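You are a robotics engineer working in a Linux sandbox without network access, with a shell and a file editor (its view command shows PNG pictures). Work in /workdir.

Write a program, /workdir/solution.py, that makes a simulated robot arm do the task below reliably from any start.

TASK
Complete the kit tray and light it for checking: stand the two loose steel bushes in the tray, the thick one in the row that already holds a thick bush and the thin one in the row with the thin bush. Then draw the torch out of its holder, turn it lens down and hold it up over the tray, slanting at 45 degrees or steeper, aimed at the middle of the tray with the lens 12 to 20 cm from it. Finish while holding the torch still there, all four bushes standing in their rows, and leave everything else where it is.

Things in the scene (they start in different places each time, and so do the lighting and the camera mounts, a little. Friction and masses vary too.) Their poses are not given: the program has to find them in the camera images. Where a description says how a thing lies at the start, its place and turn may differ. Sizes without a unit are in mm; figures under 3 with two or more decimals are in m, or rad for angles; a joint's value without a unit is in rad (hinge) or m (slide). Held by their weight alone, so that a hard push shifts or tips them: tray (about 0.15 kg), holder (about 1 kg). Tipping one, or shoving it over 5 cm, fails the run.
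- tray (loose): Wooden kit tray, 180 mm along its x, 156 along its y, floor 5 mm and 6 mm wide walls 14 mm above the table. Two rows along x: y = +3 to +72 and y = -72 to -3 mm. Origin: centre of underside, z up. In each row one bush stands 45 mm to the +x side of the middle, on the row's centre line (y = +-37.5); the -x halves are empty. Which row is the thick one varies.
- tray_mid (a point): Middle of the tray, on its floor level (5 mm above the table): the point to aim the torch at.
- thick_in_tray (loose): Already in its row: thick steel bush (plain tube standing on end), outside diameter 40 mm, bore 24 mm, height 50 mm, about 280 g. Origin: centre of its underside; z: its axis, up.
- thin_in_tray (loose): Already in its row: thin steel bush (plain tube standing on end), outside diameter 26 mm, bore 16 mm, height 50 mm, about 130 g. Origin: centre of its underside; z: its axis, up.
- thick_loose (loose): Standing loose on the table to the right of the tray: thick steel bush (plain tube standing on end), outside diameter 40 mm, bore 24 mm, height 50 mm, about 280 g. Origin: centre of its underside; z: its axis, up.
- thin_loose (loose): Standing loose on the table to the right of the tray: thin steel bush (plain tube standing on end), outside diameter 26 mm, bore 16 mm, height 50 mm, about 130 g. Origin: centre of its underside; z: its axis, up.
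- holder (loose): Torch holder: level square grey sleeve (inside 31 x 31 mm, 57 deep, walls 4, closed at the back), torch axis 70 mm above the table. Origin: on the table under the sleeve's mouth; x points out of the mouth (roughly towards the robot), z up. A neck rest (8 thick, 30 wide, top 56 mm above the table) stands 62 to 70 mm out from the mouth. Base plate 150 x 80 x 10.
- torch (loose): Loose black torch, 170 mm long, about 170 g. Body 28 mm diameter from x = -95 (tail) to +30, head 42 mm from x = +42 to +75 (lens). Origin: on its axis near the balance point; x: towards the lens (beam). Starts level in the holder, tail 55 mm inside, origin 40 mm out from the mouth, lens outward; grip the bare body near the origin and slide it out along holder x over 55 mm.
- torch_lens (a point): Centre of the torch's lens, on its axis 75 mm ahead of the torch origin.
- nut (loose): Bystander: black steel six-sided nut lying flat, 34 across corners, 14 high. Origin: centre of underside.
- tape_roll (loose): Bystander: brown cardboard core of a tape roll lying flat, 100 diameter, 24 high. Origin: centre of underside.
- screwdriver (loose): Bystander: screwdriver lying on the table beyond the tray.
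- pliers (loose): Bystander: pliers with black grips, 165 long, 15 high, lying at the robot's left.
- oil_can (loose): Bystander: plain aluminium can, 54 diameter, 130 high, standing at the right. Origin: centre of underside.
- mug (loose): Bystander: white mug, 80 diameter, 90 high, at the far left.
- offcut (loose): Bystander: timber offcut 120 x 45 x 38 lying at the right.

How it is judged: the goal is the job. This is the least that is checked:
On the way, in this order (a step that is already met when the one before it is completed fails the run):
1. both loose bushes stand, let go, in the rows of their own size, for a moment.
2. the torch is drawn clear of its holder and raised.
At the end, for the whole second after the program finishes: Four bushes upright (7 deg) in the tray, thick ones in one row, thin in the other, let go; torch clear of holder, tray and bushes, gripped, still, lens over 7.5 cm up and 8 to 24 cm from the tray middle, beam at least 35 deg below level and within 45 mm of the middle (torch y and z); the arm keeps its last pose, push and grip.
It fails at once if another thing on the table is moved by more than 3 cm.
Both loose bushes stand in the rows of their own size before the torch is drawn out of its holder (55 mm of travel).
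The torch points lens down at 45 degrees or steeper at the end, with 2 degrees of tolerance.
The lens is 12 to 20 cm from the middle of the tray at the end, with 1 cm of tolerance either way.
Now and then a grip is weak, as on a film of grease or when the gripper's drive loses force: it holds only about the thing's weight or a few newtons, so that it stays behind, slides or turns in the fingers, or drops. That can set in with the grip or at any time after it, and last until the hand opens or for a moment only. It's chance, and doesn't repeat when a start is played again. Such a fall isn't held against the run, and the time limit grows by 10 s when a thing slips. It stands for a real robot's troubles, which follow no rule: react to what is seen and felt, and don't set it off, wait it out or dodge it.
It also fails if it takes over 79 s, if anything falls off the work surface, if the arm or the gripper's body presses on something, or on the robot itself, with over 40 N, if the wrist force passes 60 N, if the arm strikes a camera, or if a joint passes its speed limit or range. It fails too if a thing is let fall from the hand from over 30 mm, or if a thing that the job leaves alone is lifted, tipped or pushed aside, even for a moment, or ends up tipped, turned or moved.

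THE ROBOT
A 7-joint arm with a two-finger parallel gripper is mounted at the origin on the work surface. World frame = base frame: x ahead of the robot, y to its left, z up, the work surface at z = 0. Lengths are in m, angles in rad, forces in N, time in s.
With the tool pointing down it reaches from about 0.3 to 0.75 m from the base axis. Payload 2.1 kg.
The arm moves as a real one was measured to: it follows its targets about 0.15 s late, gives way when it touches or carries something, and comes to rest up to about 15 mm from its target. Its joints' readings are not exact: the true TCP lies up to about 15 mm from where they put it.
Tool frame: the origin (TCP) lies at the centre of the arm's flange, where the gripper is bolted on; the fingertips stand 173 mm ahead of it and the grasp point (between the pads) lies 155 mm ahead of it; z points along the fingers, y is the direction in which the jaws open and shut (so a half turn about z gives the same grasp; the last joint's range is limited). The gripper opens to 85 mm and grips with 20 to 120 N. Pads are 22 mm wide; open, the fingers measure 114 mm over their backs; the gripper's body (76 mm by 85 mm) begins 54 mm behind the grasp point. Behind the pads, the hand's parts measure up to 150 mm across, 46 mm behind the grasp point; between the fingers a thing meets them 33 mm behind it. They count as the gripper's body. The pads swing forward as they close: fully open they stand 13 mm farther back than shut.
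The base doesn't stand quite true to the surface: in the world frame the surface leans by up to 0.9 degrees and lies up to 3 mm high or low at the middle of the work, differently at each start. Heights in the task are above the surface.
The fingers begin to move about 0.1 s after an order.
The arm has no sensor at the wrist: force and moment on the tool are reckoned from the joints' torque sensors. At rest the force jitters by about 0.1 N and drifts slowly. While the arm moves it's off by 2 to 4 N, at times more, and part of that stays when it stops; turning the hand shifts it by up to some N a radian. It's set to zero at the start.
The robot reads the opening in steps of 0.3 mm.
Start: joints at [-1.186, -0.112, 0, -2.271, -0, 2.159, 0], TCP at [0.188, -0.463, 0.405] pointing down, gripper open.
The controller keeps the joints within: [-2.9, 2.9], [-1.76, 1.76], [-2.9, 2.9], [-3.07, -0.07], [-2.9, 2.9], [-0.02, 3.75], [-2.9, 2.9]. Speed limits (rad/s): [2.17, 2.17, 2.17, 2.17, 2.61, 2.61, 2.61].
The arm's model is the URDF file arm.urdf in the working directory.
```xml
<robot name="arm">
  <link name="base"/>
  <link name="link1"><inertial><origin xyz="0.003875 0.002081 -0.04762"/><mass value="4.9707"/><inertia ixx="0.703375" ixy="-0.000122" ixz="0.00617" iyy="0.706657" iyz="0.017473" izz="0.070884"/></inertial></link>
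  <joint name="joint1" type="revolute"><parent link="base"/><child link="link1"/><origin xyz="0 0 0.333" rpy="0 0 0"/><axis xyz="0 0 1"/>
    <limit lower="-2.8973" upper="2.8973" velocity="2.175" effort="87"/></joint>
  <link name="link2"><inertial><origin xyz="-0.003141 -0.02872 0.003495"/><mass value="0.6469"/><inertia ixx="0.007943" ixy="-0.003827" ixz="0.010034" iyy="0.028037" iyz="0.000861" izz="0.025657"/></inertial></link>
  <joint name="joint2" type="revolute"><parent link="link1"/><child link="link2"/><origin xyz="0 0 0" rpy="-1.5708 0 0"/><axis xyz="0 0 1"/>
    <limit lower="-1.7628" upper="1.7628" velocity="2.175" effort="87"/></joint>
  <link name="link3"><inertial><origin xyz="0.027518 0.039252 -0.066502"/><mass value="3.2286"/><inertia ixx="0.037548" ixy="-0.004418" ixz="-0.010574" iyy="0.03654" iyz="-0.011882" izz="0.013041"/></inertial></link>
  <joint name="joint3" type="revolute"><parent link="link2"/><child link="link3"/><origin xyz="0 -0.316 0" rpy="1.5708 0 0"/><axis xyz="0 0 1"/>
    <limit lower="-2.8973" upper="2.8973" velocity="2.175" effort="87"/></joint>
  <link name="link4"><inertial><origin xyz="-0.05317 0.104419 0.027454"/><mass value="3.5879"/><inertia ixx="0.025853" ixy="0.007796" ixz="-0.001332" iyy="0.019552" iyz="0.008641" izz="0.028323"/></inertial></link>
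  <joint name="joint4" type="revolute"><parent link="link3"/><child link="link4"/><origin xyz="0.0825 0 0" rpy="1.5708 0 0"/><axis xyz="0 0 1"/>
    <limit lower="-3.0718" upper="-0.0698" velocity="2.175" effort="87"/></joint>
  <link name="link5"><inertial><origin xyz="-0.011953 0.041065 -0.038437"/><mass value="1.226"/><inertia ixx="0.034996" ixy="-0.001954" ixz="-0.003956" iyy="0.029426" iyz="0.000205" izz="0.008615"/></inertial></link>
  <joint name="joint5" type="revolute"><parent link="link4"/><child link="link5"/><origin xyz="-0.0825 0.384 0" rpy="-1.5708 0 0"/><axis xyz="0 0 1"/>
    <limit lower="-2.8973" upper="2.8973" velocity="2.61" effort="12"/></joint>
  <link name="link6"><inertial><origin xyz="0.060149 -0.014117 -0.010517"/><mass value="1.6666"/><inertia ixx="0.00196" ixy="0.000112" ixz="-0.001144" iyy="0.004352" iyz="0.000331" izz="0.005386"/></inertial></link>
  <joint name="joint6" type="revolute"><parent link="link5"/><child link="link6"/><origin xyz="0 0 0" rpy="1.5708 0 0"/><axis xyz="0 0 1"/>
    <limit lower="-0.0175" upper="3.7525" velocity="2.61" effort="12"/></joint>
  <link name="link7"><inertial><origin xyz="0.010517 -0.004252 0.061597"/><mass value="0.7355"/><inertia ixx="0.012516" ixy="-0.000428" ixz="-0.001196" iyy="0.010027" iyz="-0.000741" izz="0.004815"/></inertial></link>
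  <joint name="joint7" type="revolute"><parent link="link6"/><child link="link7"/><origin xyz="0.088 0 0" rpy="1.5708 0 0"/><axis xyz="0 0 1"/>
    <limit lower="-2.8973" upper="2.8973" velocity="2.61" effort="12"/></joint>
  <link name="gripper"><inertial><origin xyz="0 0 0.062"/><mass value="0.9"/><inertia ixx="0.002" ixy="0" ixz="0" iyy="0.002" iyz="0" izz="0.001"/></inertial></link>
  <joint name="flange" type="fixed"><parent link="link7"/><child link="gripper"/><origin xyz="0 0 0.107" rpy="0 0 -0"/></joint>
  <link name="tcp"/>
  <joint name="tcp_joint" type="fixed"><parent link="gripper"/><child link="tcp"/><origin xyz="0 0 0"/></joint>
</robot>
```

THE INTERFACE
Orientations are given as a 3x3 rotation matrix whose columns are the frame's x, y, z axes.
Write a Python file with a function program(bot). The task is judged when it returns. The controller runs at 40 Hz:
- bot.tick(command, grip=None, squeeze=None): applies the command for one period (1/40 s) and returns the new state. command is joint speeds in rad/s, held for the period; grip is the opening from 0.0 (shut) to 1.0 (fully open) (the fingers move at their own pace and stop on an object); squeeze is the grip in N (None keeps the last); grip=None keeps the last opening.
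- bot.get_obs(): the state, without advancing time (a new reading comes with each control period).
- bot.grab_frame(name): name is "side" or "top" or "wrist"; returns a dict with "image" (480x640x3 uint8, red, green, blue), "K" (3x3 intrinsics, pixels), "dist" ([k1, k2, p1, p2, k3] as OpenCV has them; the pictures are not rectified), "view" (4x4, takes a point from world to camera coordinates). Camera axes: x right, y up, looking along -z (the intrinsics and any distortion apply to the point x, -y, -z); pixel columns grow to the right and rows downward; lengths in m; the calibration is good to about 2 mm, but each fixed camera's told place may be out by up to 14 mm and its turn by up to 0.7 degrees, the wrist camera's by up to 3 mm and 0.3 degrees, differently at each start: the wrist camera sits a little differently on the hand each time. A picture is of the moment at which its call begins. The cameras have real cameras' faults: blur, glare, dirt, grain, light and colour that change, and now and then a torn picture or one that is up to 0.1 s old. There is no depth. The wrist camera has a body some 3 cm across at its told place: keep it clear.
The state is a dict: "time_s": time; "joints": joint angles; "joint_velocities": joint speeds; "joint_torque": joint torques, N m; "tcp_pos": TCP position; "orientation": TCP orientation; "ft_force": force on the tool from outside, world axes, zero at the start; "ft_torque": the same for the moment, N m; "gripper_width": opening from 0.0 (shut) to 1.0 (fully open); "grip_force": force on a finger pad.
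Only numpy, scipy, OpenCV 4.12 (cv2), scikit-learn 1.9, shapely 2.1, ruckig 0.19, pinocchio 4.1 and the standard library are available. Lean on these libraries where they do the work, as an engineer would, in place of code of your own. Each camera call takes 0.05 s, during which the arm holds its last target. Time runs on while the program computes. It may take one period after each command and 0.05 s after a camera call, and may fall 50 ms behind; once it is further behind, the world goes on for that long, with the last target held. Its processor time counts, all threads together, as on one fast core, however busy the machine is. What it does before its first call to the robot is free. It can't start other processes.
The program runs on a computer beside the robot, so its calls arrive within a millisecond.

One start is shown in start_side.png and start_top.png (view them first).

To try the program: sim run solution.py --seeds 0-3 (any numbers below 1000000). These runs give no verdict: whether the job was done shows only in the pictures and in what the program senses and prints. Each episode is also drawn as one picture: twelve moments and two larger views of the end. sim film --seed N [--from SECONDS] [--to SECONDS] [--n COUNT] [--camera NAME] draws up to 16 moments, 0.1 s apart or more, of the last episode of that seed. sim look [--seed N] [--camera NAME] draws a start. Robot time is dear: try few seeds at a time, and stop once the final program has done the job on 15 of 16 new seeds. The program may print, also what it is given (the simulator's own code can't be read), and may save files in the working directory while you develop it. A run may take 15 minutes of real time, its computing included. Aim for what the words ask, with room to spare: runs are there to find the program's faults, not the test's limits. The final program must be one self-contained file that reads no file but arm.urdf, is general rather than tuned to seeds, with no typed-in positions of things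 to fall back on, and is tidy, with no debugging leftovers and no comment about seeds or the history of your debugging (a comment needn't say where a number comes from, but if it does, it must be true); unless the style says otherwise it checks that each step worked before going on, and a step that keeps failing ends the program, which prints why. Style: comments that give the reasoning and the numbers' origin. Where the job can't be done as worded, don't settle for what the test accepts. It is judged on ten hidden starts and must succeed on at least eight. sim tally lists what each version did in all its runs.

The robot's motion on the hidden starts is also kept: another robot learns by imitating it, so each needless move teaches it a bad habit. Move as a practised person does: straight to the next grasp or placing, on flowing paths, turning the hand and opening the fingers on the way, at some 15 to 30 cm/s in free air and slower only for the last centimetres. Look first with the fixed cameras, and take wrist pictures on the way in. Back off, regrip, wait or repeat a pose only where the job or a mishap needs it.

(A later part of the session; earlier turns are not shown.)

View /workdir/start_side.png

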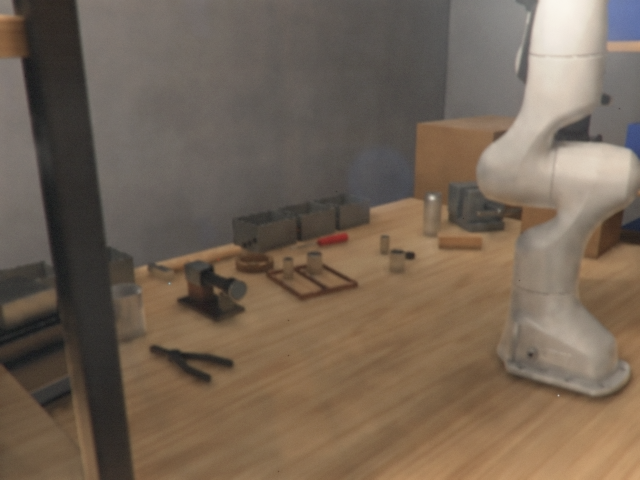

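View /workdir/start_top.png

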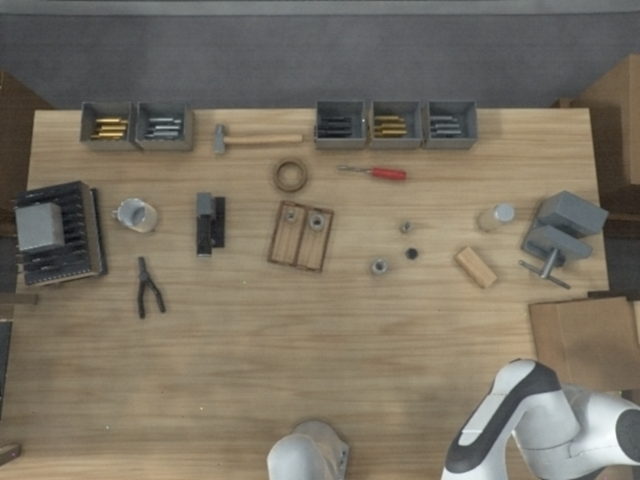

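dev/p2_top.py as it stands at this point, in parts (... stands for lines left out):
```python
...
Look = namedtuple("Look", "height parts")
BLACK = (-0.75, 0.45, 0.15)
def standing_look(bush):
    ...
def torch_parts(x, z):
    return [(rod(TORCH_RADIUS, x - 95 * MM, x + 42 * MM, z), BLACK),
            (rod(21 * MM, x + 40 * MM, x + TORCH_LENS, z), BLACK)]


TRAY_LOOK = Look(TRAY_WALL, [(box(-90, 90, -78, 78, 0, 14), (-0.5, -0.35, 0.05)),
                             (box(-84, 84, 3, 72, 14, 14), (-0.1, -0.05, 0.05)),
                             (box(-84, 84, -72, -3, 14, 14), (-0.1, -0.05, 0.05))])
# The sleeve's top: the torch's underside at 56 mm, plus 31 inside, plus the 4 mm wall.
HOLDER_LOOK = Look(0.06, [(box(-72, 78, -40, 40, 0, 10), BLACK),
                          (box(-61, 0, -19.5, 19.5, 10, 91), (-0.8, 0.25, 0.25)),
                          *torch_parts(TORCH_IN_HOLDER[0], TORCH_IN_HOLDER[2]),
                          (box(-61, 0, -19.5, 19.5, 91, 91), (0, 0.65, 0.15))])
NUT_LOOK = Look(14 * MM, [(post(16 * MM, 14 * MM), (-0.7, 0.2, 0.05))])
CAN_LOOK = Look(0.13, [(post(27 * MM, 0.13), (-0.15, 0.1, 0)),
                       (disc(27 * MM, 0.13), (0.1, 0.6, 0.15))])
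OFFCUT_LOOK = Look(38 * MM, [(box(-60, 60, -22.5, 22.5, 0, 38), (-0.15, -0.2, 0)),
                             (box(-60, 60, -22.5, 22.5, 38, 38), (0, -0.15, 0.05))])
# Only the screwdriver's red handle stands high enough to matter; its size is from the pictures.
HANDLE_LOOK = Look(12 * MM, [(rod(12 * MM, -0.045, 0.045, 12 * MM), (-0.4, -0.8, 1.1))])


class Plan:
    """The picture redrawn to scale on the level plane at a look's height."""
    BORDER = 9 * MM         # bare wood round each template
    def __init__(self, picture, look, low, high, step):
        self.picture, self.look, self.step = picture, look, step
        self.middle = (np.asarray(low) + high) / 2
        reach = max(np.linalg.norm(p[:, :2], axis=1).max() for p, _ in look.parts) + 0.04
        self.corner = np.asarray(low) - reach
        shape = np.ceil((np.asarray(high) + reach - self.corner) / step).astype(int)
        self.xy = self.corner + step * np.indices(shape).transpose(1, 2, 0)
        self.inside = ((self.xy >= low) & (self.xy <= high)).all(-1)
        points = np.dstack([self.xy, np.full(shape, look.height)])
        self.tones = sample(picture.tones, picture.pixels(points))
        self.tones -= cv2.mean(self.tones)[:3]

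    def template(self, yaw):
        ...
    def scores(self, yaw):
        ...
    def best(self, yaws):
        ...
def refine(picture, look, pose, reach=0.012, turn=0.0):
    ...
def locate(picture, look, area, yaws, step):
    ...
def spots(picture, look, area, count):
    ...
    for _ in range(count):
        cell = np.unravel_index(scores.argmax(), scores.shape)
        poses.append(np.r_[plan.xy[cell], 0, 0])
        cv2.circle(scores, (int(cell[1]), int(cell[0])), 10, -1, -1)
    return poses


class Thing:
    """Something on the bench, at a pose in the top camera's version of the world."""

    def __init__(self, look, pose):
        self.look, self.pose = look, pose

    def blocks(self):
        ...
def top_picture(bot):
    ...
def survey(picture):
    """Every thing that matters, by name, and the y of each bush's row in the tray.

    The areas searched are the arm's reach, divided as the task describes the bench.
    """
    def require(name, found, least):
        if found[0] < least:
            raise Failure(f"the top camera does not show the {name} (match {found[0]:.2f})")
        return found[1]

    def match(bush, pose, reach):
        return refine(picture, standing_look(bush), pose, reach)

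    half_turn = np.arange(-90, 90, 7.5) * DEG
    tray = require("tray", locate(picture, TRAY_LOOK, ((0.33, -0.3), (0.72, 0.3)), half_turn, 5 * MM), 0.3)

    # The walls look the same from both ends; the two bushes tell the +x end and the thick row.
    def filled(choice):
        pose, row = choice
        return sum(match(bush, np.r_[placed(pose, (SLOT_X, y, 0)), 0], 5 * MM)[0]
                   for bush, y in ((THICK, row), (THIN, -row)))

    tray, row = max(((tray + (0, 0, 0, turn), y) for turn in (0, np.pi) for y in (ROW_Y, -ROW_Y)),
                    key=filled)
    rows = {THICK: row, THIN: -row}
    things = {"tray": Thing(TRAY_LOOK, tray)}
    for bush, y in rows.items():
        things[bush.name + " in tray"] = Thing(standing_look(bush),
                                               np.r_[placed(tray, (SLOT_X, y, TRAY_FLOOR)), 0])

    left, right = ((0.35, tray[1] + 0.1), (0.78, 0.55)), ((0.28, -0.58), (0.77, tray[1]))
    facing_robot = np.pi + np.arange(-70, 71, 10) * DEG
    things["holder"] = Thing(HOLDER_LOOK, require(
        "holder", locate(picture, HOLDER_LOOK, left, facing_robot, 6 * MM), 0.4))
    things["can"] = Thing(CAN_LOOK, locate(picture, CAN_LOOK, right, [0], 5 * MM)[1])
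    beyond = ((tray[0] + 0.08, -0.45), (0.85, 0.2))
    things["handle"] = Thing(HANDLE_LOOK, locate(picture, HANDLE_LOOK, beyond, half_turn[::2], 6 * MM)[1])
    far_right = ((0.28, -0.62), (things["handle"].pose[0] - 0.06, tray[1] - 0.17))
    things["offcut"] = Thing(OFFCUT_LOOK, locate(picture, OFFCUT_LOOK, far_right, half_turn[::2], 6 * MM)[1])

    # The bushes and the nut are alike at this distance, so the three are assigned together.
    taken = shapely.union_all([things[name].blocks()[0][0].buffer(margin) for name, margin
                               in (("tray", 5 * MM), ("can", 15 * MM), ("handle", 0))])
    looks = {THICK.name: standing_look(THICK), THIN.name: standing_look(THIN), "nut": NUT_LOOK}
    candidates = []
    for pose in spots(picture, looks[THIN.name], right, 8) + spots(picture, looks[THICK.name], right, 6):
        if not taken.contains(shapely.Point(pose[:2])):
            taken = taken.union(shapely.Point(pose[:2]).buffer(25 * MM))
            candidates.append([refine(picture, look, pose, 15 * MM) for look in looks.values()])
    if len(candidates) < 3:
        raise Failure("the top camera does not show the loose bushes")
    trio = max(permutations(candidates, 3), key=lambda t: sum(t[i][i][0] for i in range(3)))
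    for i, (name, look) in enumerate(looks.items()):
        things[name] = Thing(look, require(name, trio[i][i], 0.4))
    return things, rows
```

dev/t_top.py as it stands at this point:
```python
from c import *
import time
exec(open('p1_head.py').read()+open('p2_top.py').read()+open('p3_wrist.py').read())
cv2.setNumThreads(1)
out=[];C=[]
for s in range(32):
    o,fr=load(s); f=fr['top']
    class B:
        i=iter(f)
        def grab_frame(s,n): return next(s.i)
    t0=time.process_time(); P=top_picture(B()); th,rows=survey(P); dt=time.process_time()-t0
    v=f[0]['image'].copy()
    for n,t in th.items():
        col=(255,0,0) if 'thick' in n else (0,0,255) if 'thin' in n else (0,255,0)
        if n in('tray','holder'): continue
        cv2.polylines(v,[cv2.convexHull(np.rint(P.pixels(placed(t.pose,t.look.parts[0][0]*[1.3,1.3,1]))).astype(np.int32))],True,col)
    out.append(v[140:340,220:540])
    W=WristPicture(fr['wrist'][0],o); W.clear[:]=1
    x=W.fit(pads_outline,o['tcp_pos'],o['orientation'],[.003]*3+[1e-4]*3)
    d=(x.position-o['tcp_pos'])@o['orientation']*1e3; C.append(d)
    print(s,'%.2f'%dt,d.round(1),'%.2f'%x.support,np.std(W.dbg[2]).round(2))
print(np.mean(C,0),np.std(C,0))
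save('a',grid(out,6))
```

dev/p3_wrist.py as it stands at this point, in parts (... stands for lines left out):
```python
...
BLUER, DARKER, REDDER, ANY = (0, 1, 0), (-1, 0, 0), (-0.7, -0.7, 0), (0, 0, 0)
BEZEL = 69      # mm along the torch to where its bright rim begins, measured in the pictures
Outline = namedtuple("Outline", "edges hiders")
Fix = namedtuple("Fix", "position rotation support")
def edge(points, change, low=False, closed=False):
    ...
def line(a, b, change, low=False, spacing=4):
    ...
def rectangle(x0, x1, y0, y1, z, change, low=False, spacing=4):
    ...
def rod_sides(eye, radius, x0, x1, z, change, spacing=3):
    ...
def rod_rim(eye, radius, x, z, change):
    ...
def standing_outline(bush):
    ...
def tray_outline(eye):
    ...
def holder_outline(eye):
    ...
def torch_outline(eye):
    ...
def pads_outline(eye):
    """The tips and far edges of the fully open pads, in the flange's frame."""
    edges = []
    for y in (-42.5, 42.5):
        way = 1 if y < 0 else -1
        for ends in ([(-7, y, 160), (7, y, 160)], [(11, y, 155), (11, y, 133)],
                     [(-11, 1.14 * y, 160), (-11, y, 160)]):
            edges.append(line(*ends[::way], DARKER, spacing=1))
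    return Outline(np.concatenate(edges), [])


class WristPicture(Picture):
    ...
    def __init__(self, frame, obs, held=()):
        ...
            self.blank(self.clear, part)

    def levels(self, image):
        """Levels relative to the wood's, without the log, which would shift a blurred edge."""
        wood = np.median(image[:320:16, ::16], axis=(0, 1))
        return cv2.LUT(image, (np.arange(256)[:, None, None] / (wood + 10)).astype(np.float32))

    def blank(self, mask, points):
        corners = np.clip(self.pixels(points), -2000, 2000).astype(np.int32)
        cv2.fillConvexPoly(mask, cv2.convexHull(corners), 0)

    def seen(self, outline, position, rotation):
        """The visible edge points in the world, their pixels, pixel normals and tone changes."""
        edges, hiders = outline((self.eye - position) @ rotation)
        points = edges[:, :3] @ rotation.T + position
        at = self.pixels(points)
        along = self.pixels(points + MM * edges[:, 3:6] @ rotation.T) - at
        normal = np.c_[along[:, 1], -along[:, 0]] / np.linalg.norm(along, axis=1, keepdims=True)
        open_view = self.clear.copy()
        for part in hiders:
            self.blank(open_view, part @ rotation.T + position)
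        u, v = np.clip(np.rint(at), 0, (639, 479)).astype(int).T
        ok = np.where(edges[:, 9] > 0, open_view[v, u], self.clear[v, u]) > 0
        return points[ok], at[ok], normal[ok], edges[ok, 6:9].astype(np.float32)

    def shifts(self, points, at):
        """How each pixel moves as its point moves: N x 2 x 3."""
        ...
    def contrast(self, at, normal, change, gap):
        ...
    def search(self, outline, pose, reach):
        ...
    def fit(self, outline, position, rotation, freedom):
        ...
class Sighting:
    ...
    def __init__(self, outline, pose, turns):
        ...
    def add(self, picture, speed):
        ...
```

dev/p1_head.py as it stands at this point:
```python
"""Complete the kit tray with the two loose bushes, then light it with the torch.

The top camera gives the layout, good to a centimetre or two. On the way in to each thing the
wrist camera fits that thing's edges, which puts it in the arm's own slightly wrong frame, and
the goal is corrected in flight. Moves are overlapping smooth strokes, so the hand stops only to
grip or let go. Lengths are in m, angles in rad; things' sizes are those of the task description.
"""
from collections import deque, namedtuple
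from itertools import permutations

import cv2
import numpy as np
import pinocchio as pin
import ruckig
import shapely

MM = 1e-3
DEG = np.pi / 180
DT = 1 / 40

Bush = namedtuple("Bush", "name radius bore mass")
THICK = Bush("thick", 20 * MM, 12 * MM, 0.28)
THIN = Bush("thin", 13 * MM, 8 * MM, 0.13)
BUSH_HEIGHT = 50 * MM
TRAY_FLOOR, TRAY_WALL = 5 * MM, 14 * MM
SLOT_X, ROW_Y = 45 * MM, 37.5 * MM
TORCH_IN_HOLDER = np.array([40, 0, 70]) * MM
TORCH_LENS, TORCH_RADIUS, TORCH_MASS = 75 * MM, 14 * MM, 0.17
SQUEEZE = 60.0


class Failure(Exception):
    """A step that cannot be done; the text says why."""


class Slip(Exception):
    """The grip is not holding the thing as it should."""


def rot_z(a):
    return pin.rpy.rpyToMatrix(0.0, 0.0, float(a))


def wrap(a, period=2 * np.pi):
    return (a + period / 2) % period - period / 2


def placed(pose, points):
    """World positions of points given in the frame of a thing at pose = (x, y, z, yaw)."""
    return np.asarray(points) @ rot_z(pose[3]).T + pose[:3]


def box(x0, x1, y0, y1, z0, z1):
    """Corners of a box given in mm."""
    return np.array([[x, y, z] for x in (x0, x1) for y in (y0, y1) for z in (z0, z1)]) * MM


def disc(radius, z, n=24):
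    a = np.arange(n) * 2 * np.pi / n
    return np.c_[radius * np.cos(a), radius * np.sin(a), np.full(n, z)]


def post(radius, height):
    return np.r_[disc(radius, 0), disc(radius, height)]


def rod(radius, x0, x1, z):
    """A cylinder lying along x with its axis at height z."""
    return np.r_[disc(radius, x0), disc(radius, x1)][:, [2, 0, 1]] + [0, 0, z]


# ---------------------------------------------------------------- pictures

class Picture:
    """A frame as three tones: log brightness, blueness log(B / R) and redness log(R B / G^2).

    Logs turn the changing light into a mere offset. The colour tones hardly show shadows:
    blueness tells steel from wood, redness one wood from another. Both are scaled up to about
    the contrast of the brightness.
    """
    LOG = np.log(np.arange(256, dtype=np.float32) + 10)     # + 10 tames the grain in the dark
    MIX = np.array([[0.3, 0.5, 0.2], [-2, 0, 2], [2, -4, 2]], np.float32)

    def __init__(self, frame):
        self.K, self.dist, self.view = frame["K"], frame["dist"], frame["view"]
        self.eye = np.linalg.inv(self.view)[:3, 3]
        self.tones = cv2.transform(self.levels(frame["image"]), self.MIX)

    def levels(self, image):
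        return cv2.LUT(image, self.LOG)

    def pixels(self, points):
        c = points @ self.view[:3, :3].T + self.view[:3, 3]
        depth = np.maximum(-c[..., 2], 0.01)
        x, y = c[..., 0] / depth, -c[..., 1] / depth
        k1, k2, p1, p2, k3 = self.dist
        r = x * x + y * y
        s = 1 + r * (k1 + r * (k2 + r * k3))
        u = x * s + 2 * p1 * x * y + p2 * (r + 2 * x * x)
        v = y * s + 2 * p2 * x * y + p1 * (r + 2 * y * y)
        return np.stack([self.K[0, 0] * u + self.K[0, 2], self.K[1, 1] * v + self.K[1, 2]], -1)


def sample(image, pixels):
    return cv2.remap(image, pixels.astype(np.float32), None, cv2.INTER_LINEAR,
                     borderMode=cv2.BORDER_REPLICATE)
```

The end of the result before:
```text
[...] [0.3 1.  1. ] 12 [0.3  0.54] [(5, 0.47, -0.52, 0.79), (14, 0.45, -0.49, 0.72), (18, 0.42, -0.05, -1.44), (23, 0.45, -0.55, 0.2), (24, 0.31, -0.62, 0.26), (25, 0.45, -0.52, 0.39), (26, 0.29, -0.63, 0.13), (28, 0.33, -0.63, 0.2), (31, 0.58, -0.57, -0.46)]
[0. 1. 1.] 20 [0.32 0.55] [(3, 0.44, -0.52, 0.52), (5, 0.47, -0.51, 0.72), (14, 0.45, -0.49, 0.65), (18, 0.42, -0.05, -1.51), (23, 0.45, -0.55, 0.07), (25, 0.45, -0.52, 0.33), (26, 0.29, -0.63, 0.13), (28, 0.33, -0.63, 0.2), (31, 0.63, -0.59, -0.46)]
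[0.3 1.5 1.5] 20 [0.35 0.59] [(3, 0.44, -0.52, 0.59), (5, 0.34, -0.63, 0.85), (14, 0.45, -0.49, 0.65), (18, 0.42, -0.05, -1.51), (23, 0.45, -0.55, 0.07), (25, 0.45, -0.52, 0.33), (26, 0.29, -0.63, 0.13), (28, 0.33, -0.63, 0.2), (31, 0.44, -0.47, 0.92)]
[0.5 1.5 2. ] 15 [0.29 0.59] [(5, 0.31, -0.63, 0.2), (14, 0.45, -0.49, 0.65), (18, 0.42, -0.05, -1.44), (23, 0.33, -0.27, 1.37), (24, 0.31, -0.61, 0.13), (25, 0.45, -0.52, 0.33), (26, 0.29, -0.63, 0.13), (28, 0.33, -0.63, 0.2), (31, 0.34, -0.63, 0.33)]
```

```bash
cd /workdir/dev; python3 - <<'E'
s=open('p2_top.py').read()
s=s.replace('''OFFCUT_LOOK = Look(38 * MM, [(box(-60, 60, -22.5, 22.5, 0, 38), (-0.15, -0.2, 0)),
                             (box(-60, 60, -22.5, 22.5, 38, 38), (0, -0.15, 0.05))])''','''OFFCUT_LOOK = Look(38 * MM, [(box(-60, 60, -22.5, 22.5, 0, 38), (0, -0.15, 0.05))])''')
s=s.replace('''class Thing:''','''def locate_offcut(picture, area):
    """Wood on wood has no tone of its own, so look for contrast on all four sides of its top."""
    plan = Plan(picture, OFFCUT_LOOK, *area, 2.5 * MM)
    rows, cols = plan.inside.shape
    tones = cv2.GaussianBlur(plan.tones, (0, 0), 0.8)
    found = []
    for degrees in range(-90, 90, 10):
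        turn = cv2.getRotationMatrix2D((cols / 2, rows / 2), -degrees, 1)
        turned = cv2.warpAffine(tones, turn, (cols, rows), borderMode=cv2.BORDER_REPLICATE)
        score = 1
        for axis, half, window in ((0, 24, (16, 1)), (1, 9, (1, 46))):      # in cells
            slope = cv2.blur(cv2.Sobel(turned, -1, axis, 1 - axis), (3, 3))
            side = np.tanh(np.linalg.norm(slope, axis=2) / 0.3)
            side = np.maximum(cv2.blur(side, window) - 0.7 * cv2.blur(side, (25, 25)), 0)
            score = score * np.roll(side, half, axis) * np.roll(side, -half, axis)
        score = cv2.warpAffine(score, turn, (cols, rows), flags=cv2.WARP_INVERSE_MAP) * plan.inside
        cell = np.unravel_index(score.argmax(), score.shape)
        found.append((score[cell], np.r_[plan.xy[cell], 0, degrees * DEG]))
    return max(found, key=lambda f: f[0])[1]


class Thing:''').replace("locate(picture, OFFCUT_LOOK, far_right, half_turn[::2], 6 * MM)[1]","locate_offcut(picture, far_right)")
open('p2_top.py','w').write(s)
s=open('p3_wrist.py').read()
s=s.replace("[(-7, y, 160), (7, y, 160)], [(11, y, 155), (11, y, 133)]","[(-8, y, 159.2), (6, y, 159.2)], [(10.1, y, 154), (10.1, y, 132)]").replace("[(-11, 1.14 * y, 160), (-11, y, 160)]","[(-11.9, 1.14 * y, 159.2), (-11.9, y, 159.2)]")
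open('p3_wrist.py','w').write(s)
E
python3 t_top.py | tail -3
```

View /tmp/a.png

```text
30 0.52 [ 1.  -0.3  1.3] 0.84 1.0
31 0.50 [-1.8 -1.9 -2.9] 0.63 1.44
[-0.1827 -0.0816 -0.1612] [1.2039 1.1433 1.2424]
```

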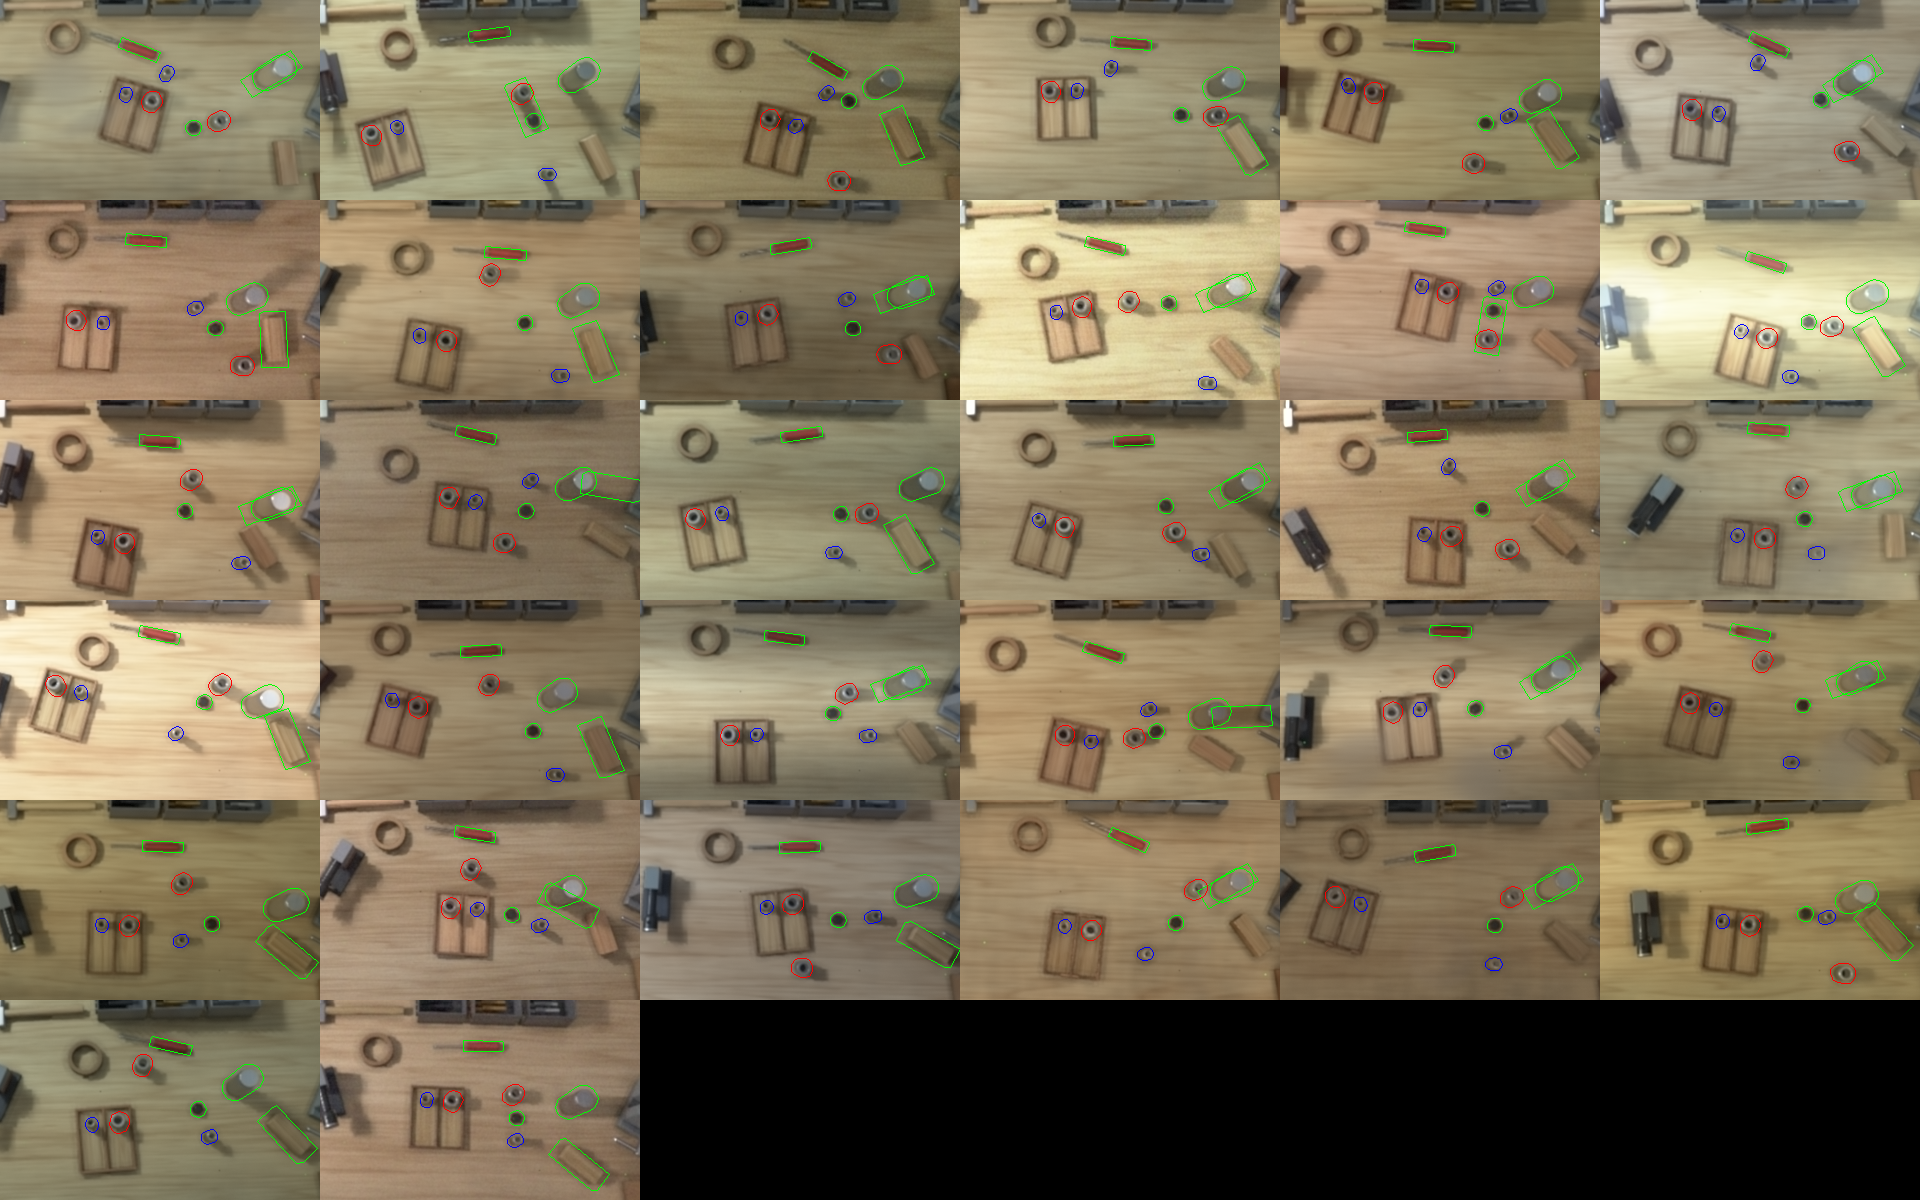

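```bash
cd /workdir/dev; python3 - <<'E'
s=open('p2_top.py').read()
s=s.replace("def locate_offcut(picture, area):","def locate_offcut(picture, area, others):")
s=s.replace('''    tones = cv2.GaussianBlur(plan.tones, (0, 0), 0.8)
''','''    tones = cv2.GaussianBlur(plan.tones, (0, 0), 0.8)
    bare = sample(picture.without(others, 4), plan.at)
''').replace('''        score = 1
''','''        counted, score = cv2.warpAffine(bare, turn, (cols, rows)), 1
''').replace("axis=2) / 0.3)\n","axis=2) / 0.3) * counted\n")
s=s.replace('''        points = np.dstack([self.xy, np.full(shape, look.height)])
        self.tones = sample(picture.tones, picture.pixels(points))
''','''        self.at = picture.pixels(np.dstack([self.xy, np.full(shape, look.height)]))
        self.tones = sample(picture.tones, self.at)
''')
a=s.index("    far_right = "); b=s.index("\n    # The bushes and the nut")
s=s[:a]+s[b:]
s=s.replace('''    return things, rows
''','''    things["offcut"] = Thing(OFFCUT_LOOK, locate_offcut(picture, right, things.values()))
    return things, rows
''')
open('p2_top.py','w').write(s)
s=open('p1_head.py').read()
s=s.replace('''

def sample(''','''
    def blank(self, mask, points):
        corners = np.clip(self.pixels(points), -2000, 2000).astype(np.int32)
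        cv2.fillConvexPoly(mask, cv2.convexHull(corners), 0)

    def without(self, things, margin):
        """A mask that is 0 within `margin` pixels of the things and 1 elsewhere."""
        mask = np.ones(self.tones.shape[:2], np.uint8)
        for thing in things:
            for points, _ in thing.look.parts:
                self.blank(mask, placed(thing.pose, points))
        return cv2.erode(mask, None, iterations=margin)


def sample(''')
open('p1_head.py','w').write(s)
s=open('p3_wrist.py').read()
a=s.index("    def blank("); b=s.index("    def seen(")
open('p3_wrist.py','w').write(s[:a]+s[b:])
E
python3 t_top.py | tail -3
```

View /tmp/a.png

```text
30 0.50 [ 1.  -0.3  1.3] 0.84 1.0
31 0.46 [-1.8 -1.9 -2.9] 0.63 1.44
[-0.1827 -0.0816 -0.1612] [1.2039 1.1433 1.2424]
```

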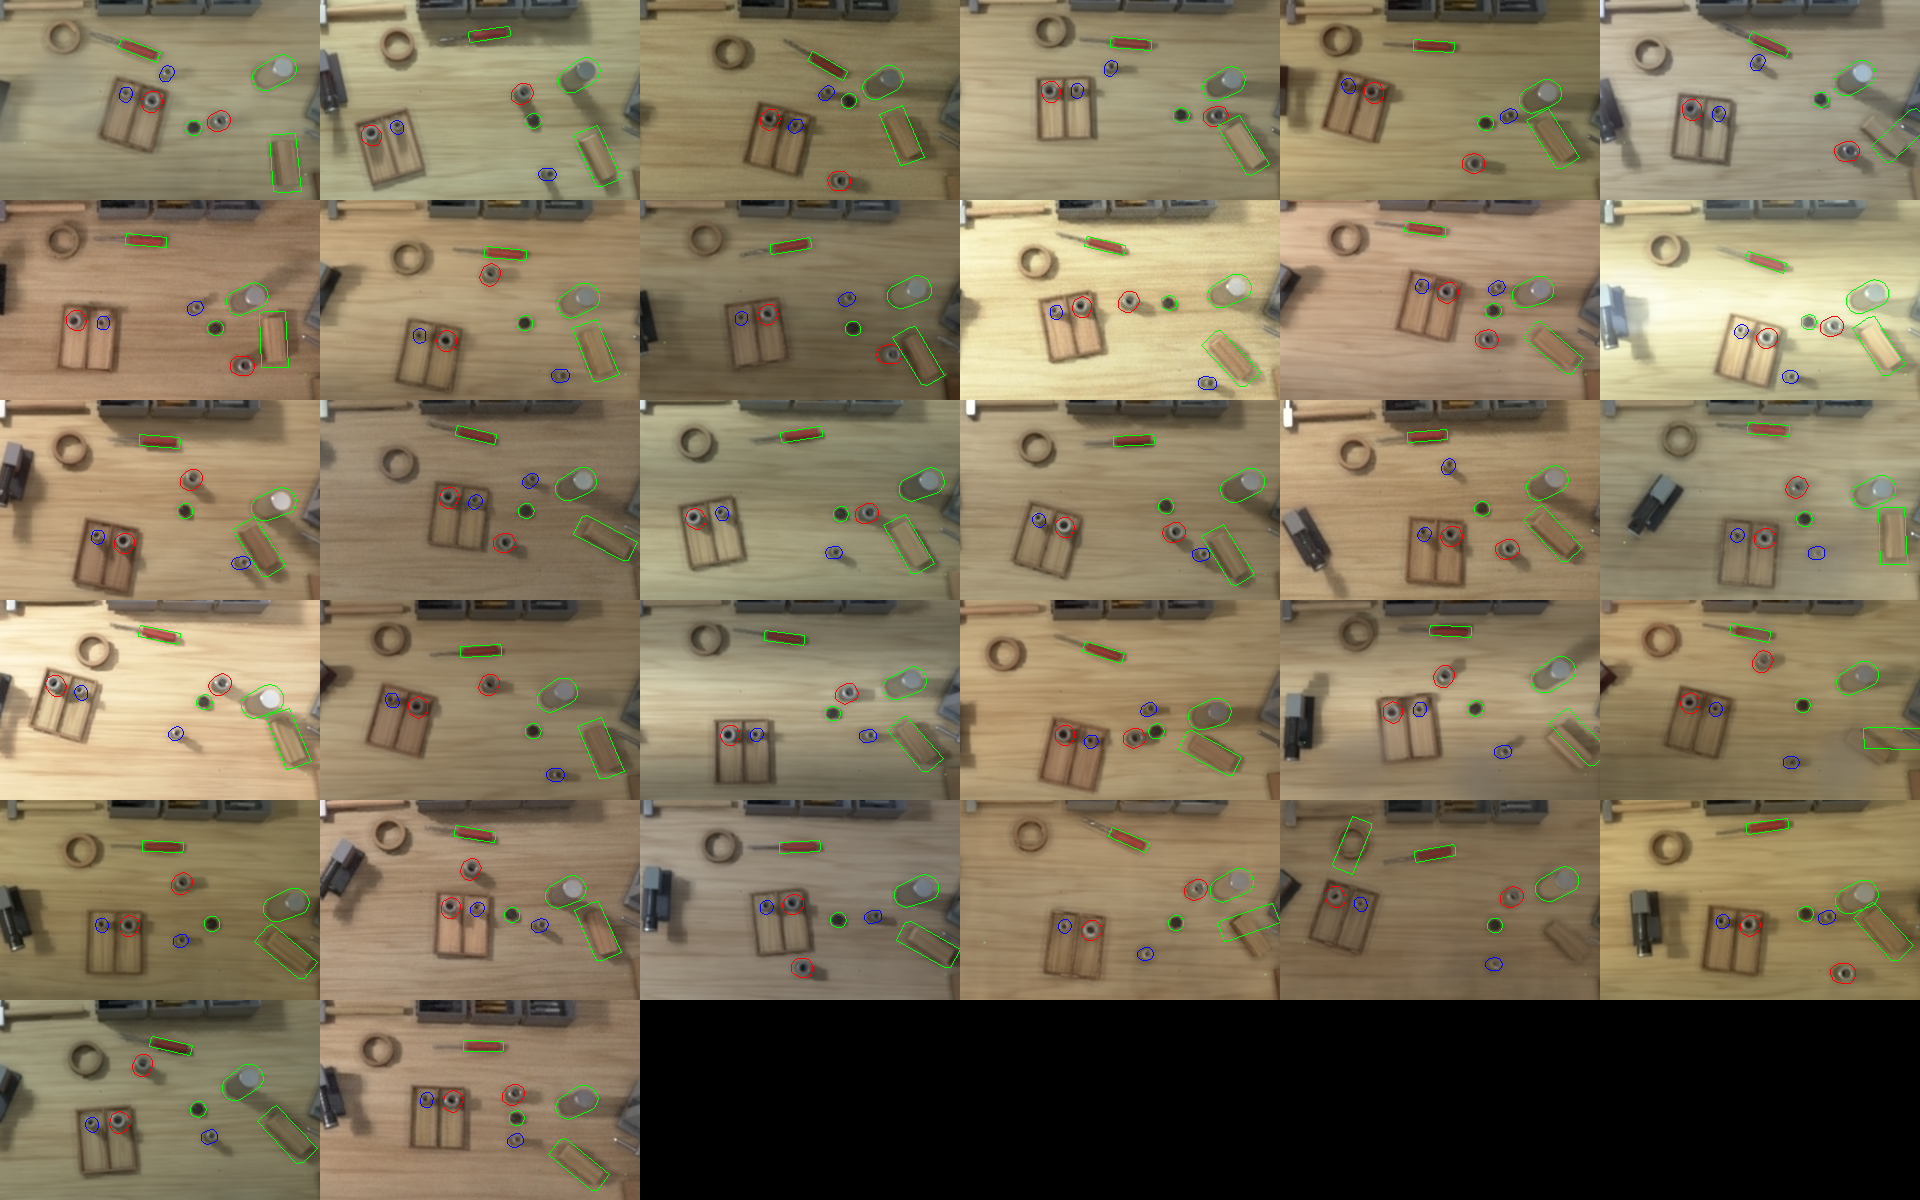

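```bash
cd /workdir/dev; python3 - <<'E'
s=open('p2_top.py').read()
s=s.replace("flags=cv2.WARP_INVERSE_MAP) * plan.inside\n","flags=cv2.WARP_INVERSE_MAP)\n        score = np.sqrt(score) * (plan.scores(degrees * DEG) + 0.1)\n")
s=s.replace('''"""Wood on wood has no tone of its own, so look for contrast on all four sides of its top."""''','''"""Wood on wood has little tone of its own, so also ask for contrast on all four sides."""''')
s=s.replace('''    things["offcut"] = Thing(OFFCUT_LOOK, locate_offcut(picture, right, things.values()))''','''    far_right = (right[0], (0.7, tray[1] - 0.2))
    things["offcut"] = Thing(OFFCUT_LOOK, locate_offcut(picture, far_right, things.values()))''')
open('p2_top.py','w').write(s)
E
cat > /tmp/x.py <<'E'
import sys; sys.path.insert(0,'/workdir/dev')
exec(open('t_top.py').read().replace("print(s,'%.2f'%dt,d.round(1),'%.2f'%x.support,np.std(W.dbg[2]).round(2))","print(s,'%.2f'%dt,th['offcut'].pose[[0,1,3]].round(2),end=' | ')"))
E
python3 /tmp/x.py
cat > p5_job.py <<'E'
# ---------------------------------------------------------------- the job

FAST, RISE, SINK, CREEP = 0.28, 0.22, 0.15, 0.04        # m/s
MARGIN = 16 * MM            # left between the hand or its load and what it passes
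BUSH_GRIP = 38 * MM         # grasp point above a bush's underside: the tips clear walls and nut
# The fingertips pass over the neck rest, whose top is 14 mm below the torch's axis.
TORCH_DEPTH = 8.5 * MM      # how far they reach past that axis
BEAM_SLANT, BEAM_LENGTH = 60 * DEG, 0.16        # well inside "45 or steeper" and "12 to 20 cm"


class Job:
    def __init__(self, bot, model):
        self.bot = bot
        self.things, self.rows = survey(top_picture(bot))
        self.mount = np.zeros(3)        # the wrist camera's error, in the hand's frame
        self.bias = np.zeros(3)         # the arm's frame less the top camera's, as last seen
        self.arm = Arm(bot, model)
        self.calibrate_wrist()
        self.tray = None

    # ---- seeing

    def wrist(self, held=()):
        frame = self.arm.look()
        obs = self.arm.obs
        shift = np.eye(4)
        shift[:3, 3] = obs["orientation"] @ self.mount
        held = [part @ obs["orientation"].T + self.arm.point for part in held]
        return WristPicture(dict(frame, view=frame["view"] @ shift), obs, held)

    def calibrate_wrist(self):
        """The open pads are at a known place on the hand, so they show how the camera sits."""
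        for _ in range(3):
            picture = self.wrist()
            picture.clear[:] = 1
            flange, rotation = self.arm.obs["tcp_pos"], self.arm.obs["orientation"]
            fix = picture.fit(pads_outline, flange, rotation, [3 * MM] * 3 + [1e-4] * 3)
            if fix and fix.support > 0.7:
                self.mount = (fix.position - flange) @ rotation
                return

    def expected(self, name, point=(0, 0, 0)):
        """Pose, in the arm's frame, of a point on a thing that the top camera found."""
        pose = self.things[name].pose
        return np.r_[placed(pose, point) + self.bias, pose[3]]

    # ---- keeping clear

    def gaps(self, poses, layers, skip):
        """For each pairing of a layer of the hand with a block on the bench: the sideways gap
        at each of the (x, y, yaw) poses, and the grasp point's height at which they would meet."""
        blocks = [b for name, thing in self.things.items() if name not in skip for b in thing.blocks()]
        footprints, heights = map(np.array, zip(*blocks))
        c, s = np.cos(poses[:, 2:]), np.sin(poses[:, 2:])
        gaps, levels = [], []
        for x0, x1, y0, y1, underside in np.array(layers) * MM:
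            x, y = np.array([x0, x1, x1, x0]), np.array([y0, y0, y1, y1])
            corners = np.dstack([c * x + s * y, s * x - c * y]) + poses[:, None, :2] - self.bias[:2]
            gaps.append(shapely.distance(shapely.polygons(corners)[:, None], footprints))
            levels.append(heights + self.bias[2] - underside)
        return np.hstack(gaps), np.concatenate(levels)

    @staticmethod
    def hand(opening):
        """The hand pointing down, as layers (x0, x1, y0, y1, underside) in mm from the grasp
        point: pads, finger joints, knuckles, body, camera."""
        half = opening / 2 / MM
        return [(-12, 12, -half - 15, half + 15, -18), (-20, 20, -half - 33, half + 33, 25),
                (-20, 20, -75, 75, 44), (-38, 38, -43, 43, 54), (-95, -55, -43, -3, 105)]

    def roomy_yaw(self, point, opening, wish, skip):
        """The hand's yaw nearest a wish that leaves it room at a point."""
        yaws = np.arctan2(point[1], point[0]) + np.arange(-100, 101, 5) * DEG
        gaps, levels = self.gaps(np.c_[np.tile(point[:2], (len(yaws), 1)), yaws], self.hand(opening), skip)
        room = np.where(levels + 10 * MM > point[2], gaps, 1).min(1)
        return yaws[(np.minimum(room, 25 * MM) / (8 * MM) - abs(yaws - wish)).argmax()]

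    # ---- moving

    def steer(self, axes, goal, speed=FAST):
        """Aim the x, y, yaw and pitch axes at a goal, along a straight line."""
        way = abs(goal[:2] - axes.at(self.arm.t)[0, :2]) + MM
        share = way.max() / np.linalg.norm(way)
        return axes.go(self.arm.t, goal, [speed * share] * 2 + [1.1, 0.8], [0.7 * share] * 2 + [2.5, 2.0])

    def climb(self, axes, z, speed):
        return axes.go(self.arm.t, [z], [speed], [0.8])

    def set_off(self, goal, layers, rise, skip=()):
        """Start for the (x, y, z, yaw, pitch) goal on an arc: up, over, and down from `rise`.

        The three motions overlap as far as the things underneath allow. Returns when the hand
        is under way, with the time at which it may start down.
        """
        arm = self.arm
        here = arm.planned(arm.t)
        flat = self.steer(Axes(np.delete(here, 2)), np.delete(goal, 2))
        times = np.linspace(0, flat.ends - arm.t, 40)
        track = np.array([flat.at(arm.t + t)[0, :3] for t in times])
        gaps, levels = self.gaps(track, layers, skip)
        floor = np.where(gaps < MARGIN, levels + MARGIN, 0).max(1)
        # Anywhere there may be something low, such as the tray's walls.
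        floor = np.maximum(floor, self.bias[2] + TRAY_WALL + MARGIN - min(l[4] for l in layers) * MM)
        leaving, arriving = (np.linalg.norm(track[:, :2] - end[:2], axis=1) < 3 * MM for end in (here, goal))
        floor[leaving | arriving] = 0
        cruise = max(floor.max() + 4 * MM, goal[2] + rise, here[2])

        def heights(axes, shift):
            return np.array([axes.at(arm.t + t)[0, 0] for t in times + shift])

        delays = np.arange(0, 5, 2 * DT)
        up = self.climb(arm.lift, cruise, RISE)
        wait = next(d for d in delays if (heights(up, d) >= floor).all())
        down = self.climb(Axes([cruise]), goal[2], SINK)
        floor = np.where(arriving, floor, np.maximum(floor, goal[2] + 0.7 * rise))
        sink = next(d for d in delays if (heights(down, -d) >= floor).all())
        start = arm.t + wait
        arm.run(lambda: arm.t >= start)
        self.steer(arm.flat, np.delete(goal, 2))
        return max(arm.t + sink, up.ends - 0.2)

    def speed(self):
        """Of the wrist camera's view over the table, for judging a picture."""
        arm = self.arm
        v = arm.kinematics(arm.obs["joints"])[2] @ arm.obs["joint_velocities"]
        return np.linalg.norm(v[:3]) + 0.1 * np.linalg.norm(v[3:])

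    def approach(self, sighting, goal_for, opening, hover, rise, skip, what):
        """Fly to a grasp, correcting it from wrist pictures. The hand goes lower than `hover`
        above it only once two pictures agree and it is lined up."""
        arm = self.arm
        goal = goal_for(sighting.pose)
        sink_at = self.set_off(goal, self.hand(max(opening, arm.opening)), rise, skip)
        arm.open_to(opening)
        next_look, cleared, deadline = 0, False, max(sink_at, arm.flat.ends) + 4
        while not (cleared and arm.left() < 0.1):
            if arm.t > deadline:
                raise Failure(f"the wrist camera does not find the {what}")
            if arm.t >= next_look and arm.flat.ends - arm.t < 0.55 and (not cleared or arm.left() > 0.35):
                sighting.add(self.wrist(), self.speed())
                self.note(what, sighting)
                next_look = arm.t + 0.14
                goal = goal_for(sighting.pose)
                if abs(np.delete(goal, 2) - arm.flat.goal).max() > 0.4 * MM:
                    self.steer(arm.flat, np.delete(goal, 2))
            off = np.linalg.norm(arm.planned(arm.t + 0.25)[:2] - goal[:2])
            cleared = cleared or (arm.t >= sink_at and sighting.agreeing > 1 and off < 2 * MM)
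            z = goal[2] + (0 if cleared else hover)
            if arm.t >= sink_at and abs(z - arm.lift.goal[0]) > 0.4 * MM:
                self.climb(arm.lift, z, SINK)
            arm.step()

    def note(self, what, sighting):
        pass

    def close_on(self, width):
        """Shut the fingers and check that they hold something of that width."""
        arm = self.arm
        arm.open_to(0)
        arm.run(lambda: arm.opening < width + 3 * MM and arm.obs["grip_force"] > 0.6 * SQUEEZE, 1.0)
        if abs(arm.opening - width) > 4 * MM or arm.obs["grip_force"] < 0.5 * SQUEEZE:
            raise Slip(f"{arm.opening / MM:.0f} mm, {arm.obs['grip_force']:.0f} N")

    def touch_down(self, z):
        """Creep on down until the load rests; it is expected to with the grasp point at z."""
        arm = self.arm
        forces = deque(maxlen=16)

        def pressed():
            forces.append(arm.obs["ft_force"][2])
            lag = arm.point[2] - arm.planned(arm.t - arm.DEAD_TIME)[2]
            return lag > 3 * MM and forces[-1] > np.median(forces) + 1.5

        if not arm.run(lambda: pressed() or arm.left() < 0.22):
            pass
        arm.yielding = True
        self.climb(arm.lift, z - 12 * MM, CREEP)
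        landed = arm.run(lambda: pressed() or arm.left() < -0.2)
        print("touch", arm.t, (arm.point[2] - z) / MM, arm.left(), np.round(forces, 1))
        arm.lift = Axes([arm.planned(arm.t)[2]])
        self.climb(arm.lift, arm.point[2], CREEP)

    # ---- the bushes

    def slot(self, bush):
        return (-SLOT_X, self.rows[bush], TRAY_FLOOR)

    def order(self):
        """The bushes in the order that makes the shorter way."""
        def way(bushes):
            stops = [self.arm.point]
            for bush in bushes:
                stops += [self.expected(bush.name)[:3], self.expected("tray", self.slot(bush))[:3]]
            stops.append(self.expected("holder")[:3])
            return np.linalg.norm(np.diff(stops, axis=0)[:, :2], axis=1).sum()
        return min(permutations((THICK, THIN)), key=way)

    def stand_bush(self, bush):
        arm = self.arm
        opening = 2 * bush.radius + 24 * MM
        pose = self.expected(bush.name)
        wish = (np.arctan2(pose[1], pose[0]) + self.things["tray"].pose[3]) / 2
        yaw = self.roomy_yaw(pose[:3] + (0, 0, BUSH_GRIP), opening, wish, [bush.name])
        seen = Sighting(standing_outline(bush), pose, False)
        self.approach(seen, lambda p: np.r_[p[:2], p[2] + BUSH_GRIP, yaw, 0], opening,
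                      40 * MM, 0.09, [], bush.name + " bush")
        self.bias = seen.pose[:3] - self.things[bush.name].pose[:3]
        self.close_on(2 * bush.radius)
        hang = arm.point[2] - seen.pose[2]
        print("grasp", arm.t, self.bias, (arm.point - seen.pose[:3]) / MM, arm.opening, arm.obs["grip_force"])
        del self.things[bush.name]
        arm.load = bush.mass

        tray = self.tray = self.tray or Sighting(tray_outline, self.expected("tray"), True)
        release = 2 * bush.radius + 18 * MM
        yaw = self.roomy_yaw(placed(tray.pose, self.slot(bush)) + (0, 0, hang), release,
                             (yaw + tray.pose[3]) / 2, ["tray"])
        r = bush.radius / MM
        goal = np.r_[placed(tray.pose, self.slot(bush)) + (0, 0, hang), yaw, 0]
        sink_at = self.set_off(goal, self.hand(2 * bush.radius) + [(-r, r, -r, r, -hang / MM)], 0.028)
        held = [post(bush.radius + 2 * MM, BUSH_HEIGHT) + (0, 0, hang - BUSH_HEIGHT)]
        next_look = 0
        while arm.t < sink_at:
            if arm.t >= next_look and arm.flat.ends - arm.t < 0.7:
                tray.add(self.wrist(held), self.speed())
                self.note("tray", tray)
                next_look = arm.t + 0.14
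                goal[:3] = placed(tray.pose, self.slot(bush)) + (0, 0, hang)
                self.steer(arm.flat, np.delete(goal, 2))
            arm.step()
        self.climb(arm.lift, goal[2] + 4 * MM, SINK)
        self.touch_down(goal[2])
        arm.open_to(release)
        arm.load = 0
        arm.run(lambda: arm.opening > 2 * bush.radius + 6 * MM, 1.0)
        arm.yielding = False
        self.bias = tray.pose[:3] - self.things["tray"].pose[:3]
        self.things[bush.name] = Thing(standing_look(bush), np.r_[arm.point - (0, 0, hang) - self.bias, 0])

    # ---- the torch

    def draw_torch(self):
        arm = self.arm
        seen = Sighting(holder_outline, self.expected("holder", TORCH_IN_HOLDER), True)
        above = FINGERTIP - TORCH_DEPTH
        self.approach(seen, lambda p: np.r_[p[:2], p[2] + above, wrap(p[3] - np.pi), 0], 56 * MM,
                      40 * MM, 0.10, [], "torch")
        arm.run(lambda: arm.left() < 0)
        self.close_on(2 * TORCH_RADIUS)
        print("grasp", arm.t, (arm.point - seen.pose[:3]) @ rot_z(seen.pose[3]) / MM, arm.opening, arm.obs["grip_force"])
        self.wrist()
        start, out = arm.point, rot_z(seen.pose[3])[:, 0]
        arm.yielding = True
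        arm.load = TORCH_MASS
        self.steer(arm.flat, np.r_[start[:2] + 0.085 * out[:2], arm.flat.goal[2:]], 0.12)
        self.climb(arm.lift, arm.lift.goal[0] + MM, CREEP)
        while (arm.point - start) @ out < 0.06:
            self.wrist()
            for _ in range(4):
                arm.step()
        arm.yielding = False
        middle = placed(self.tray.pose, (0, 0, TRAY_FLOOR))
        yaw = (arm.flat.goal[2] + np.arctan2(middle[1], middle[0])) / 2
        rotation = hand_rotation(yaw, BEAM_SLANT)
        point = middle + rotation @ (BEAM_LENGTH + TORCH_LENS, 0, -above)
        self.climb(arm.lift, point[2], 0.15)
        arm.run(lambda: arm.point[2] > start[2] + 0.025)
        self.steer(arm.flat, np.r_[point[:2], yaw, BEAM_SLANT])
        while arm.left() > -0.2:
            self.wrist()
            for _ in range(8):
                arm.step()
        print("end", arm.t, (arm.point - point) / MM, arm.obs["joints"])


def program(bot):
    model = pin.buildModelFromUrdf("arm.urdf")
    try:
        job = Job(bot, model)
        for bush in job.order():
            job.stand_bush(bush)
        job.draw_torch()
    except Failure as failure:
        print("Stopped:", failure)
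E
cat > harness.py <<'E'

# ---- development harness: records everything
import pickle as _pk, time as _tm, os as _os, traceback as _tb
np.set_printoptions(precision=4,suppress=True,linewidth=200)
class _Rec:
    def __init__(s,b): s.b=b; s.ticks=[]; s.frames=[]; s.job=None; s.notes=[]
    def get_obs(s): return s.b.get_obs()
    def tick(s,c,grip=None,squeeze=None):
        o=s.b.tick(c,grip=grip,squeeze=squeeze); a=getattr(s.job,'arm',None)
        s.ticks.append((o,c,grip,a.planned(a.t+DT-a.DEAD_TIME) if a else None)); return o
    def grab_frame(s,n):
        o=s.b.get_obs(); f=s.b.grab_frame(n); s.frames.append((n,o,f)); return f
_prog=program; _init=Job.__init__
def program(bot):
    r=_Rec(bot)
    def init(self,*a): r.job=self; _init(self,*a)
    Job.__init__=init
    _add=Sighting.add
    def add(self,pic,speed):
        n=len(self.fixes); _add(self,pic,speed)
        r.notes.append((len(r.frames)-1,self.outline.__name__,speed,self.fixes[-1] if len(self.fixes)>n else None,self.pose.copy(),self.agreeing))
    Sighting.add=add
    try: _prog(r)
    except BaseException: print(_tb.format_exc())
    finally:
        k='%d_%d'%(_tm.time()*1000%1e9,_os.getpid())
        _pk.dump(dict(ticks=r.ticks,frames=r.frames,notes=r.notes,mount=getattr(r.job,'mount',None)),open('/workdir/data/r%s.pkl'%k,'wb')); print('FILE',k)
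E
cat > go.sh <<'E'
#!/bin/bash
# go.sh SEEDS [extra file]
cd /workdir; cat dev/p1_head.py dev/p2_top.py dev/p3_wrist.py dev/p4_arm.py dev/p5_job.py > dev/core.py
cat dev/core.py dev/harness.py $2 > dev/try.py
sim run dev/try.py --seeds $1 > /tmp/o; grep -v FILE /tmp/o
python3 - <<'P'
import re,os
for blk in re.split(r'(?m)^(?=seed \d+:)',open('/tmp/o').read()):
    m=re.match(r'seed (\d+):.*?FILE (\S+)',blk,re.S)
    if m: os.rename(f'/workdir/data/r{m[2]}.pkl',f'/workdir/data/run{m[1]}.pkl')
P
E
chmod +x go.sh
```

```text
0 0.66 [ 0.41 -0.52  0.  ] | 1 0.71 [ 0.41 -0.48  0.35] | 2 0.65 [ 0.5  -0.48  0.35] | 3 0.66 [ 0.45 -0.51  0.52] | 4 0.70 [ 0.48 -0.48  0.52] | 5 0.66 [ 0.63 -0.57 -1.57] | 6 0.62 [ 0.51 -0.55  0.  ] | 7 0.63 [ 0.46 -0.48  0.35] | 8 0.60 [ 0.44 -0.54  0.52] | 9 0.64 [ 0.43 -0.48  0.7 ] | 10 0.61 [ 0.44 -0.51  0.87] | 11 0.63 [ 0.44 -0.5   0.52] | 12 0.62 [ 0.45 -0.45  0.52] | 13 0.57 [ 0.48 -0.52  1.05] | 14 0.66 [ 0.45 -0.48  0.52] | 15 0.62 [ 0.43 -0.46  0.52] | 16 0.54 [ 0.48 -0.49  0.7 ] | 17 0.57 [ 0.47 -0.52  0.  ] | 18 0.63 [ 0.47 -0.51  0.35] | 19 0.63 [ 0.47 -0.51  0.35] | 20 0.58 [ 0.45 -0.54  0.7 ] | 21 0.55 [ 0.45 -0.44  1.05] | 22 0.54 [ 0.44 -0.51  0.7 ] | 23 0.58 [ 0.44 -0.52  0.87] | 24 0.55 [ 0.45 -0.49  0.87] | 25 0.53 [ 0.46 -0.51  0.35] | 26 0.51 [ 0.44 -0.53  1.05] | 27 0.56 [ 0.48 -0.55  0.7 ] | 28 0.64 [ 0.49 -0.5   0.7 ] | 29 0.55 [ 0.49 -0.49  0.7 ] | 30 0.60 [ 0.48 -0.53  0.7 ] | 31 0.57 [ 0.44 -0.47  0.87] | [-0.1827 -0.0816 -0.1612] [1.2039 1.1433 1.2424]
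```

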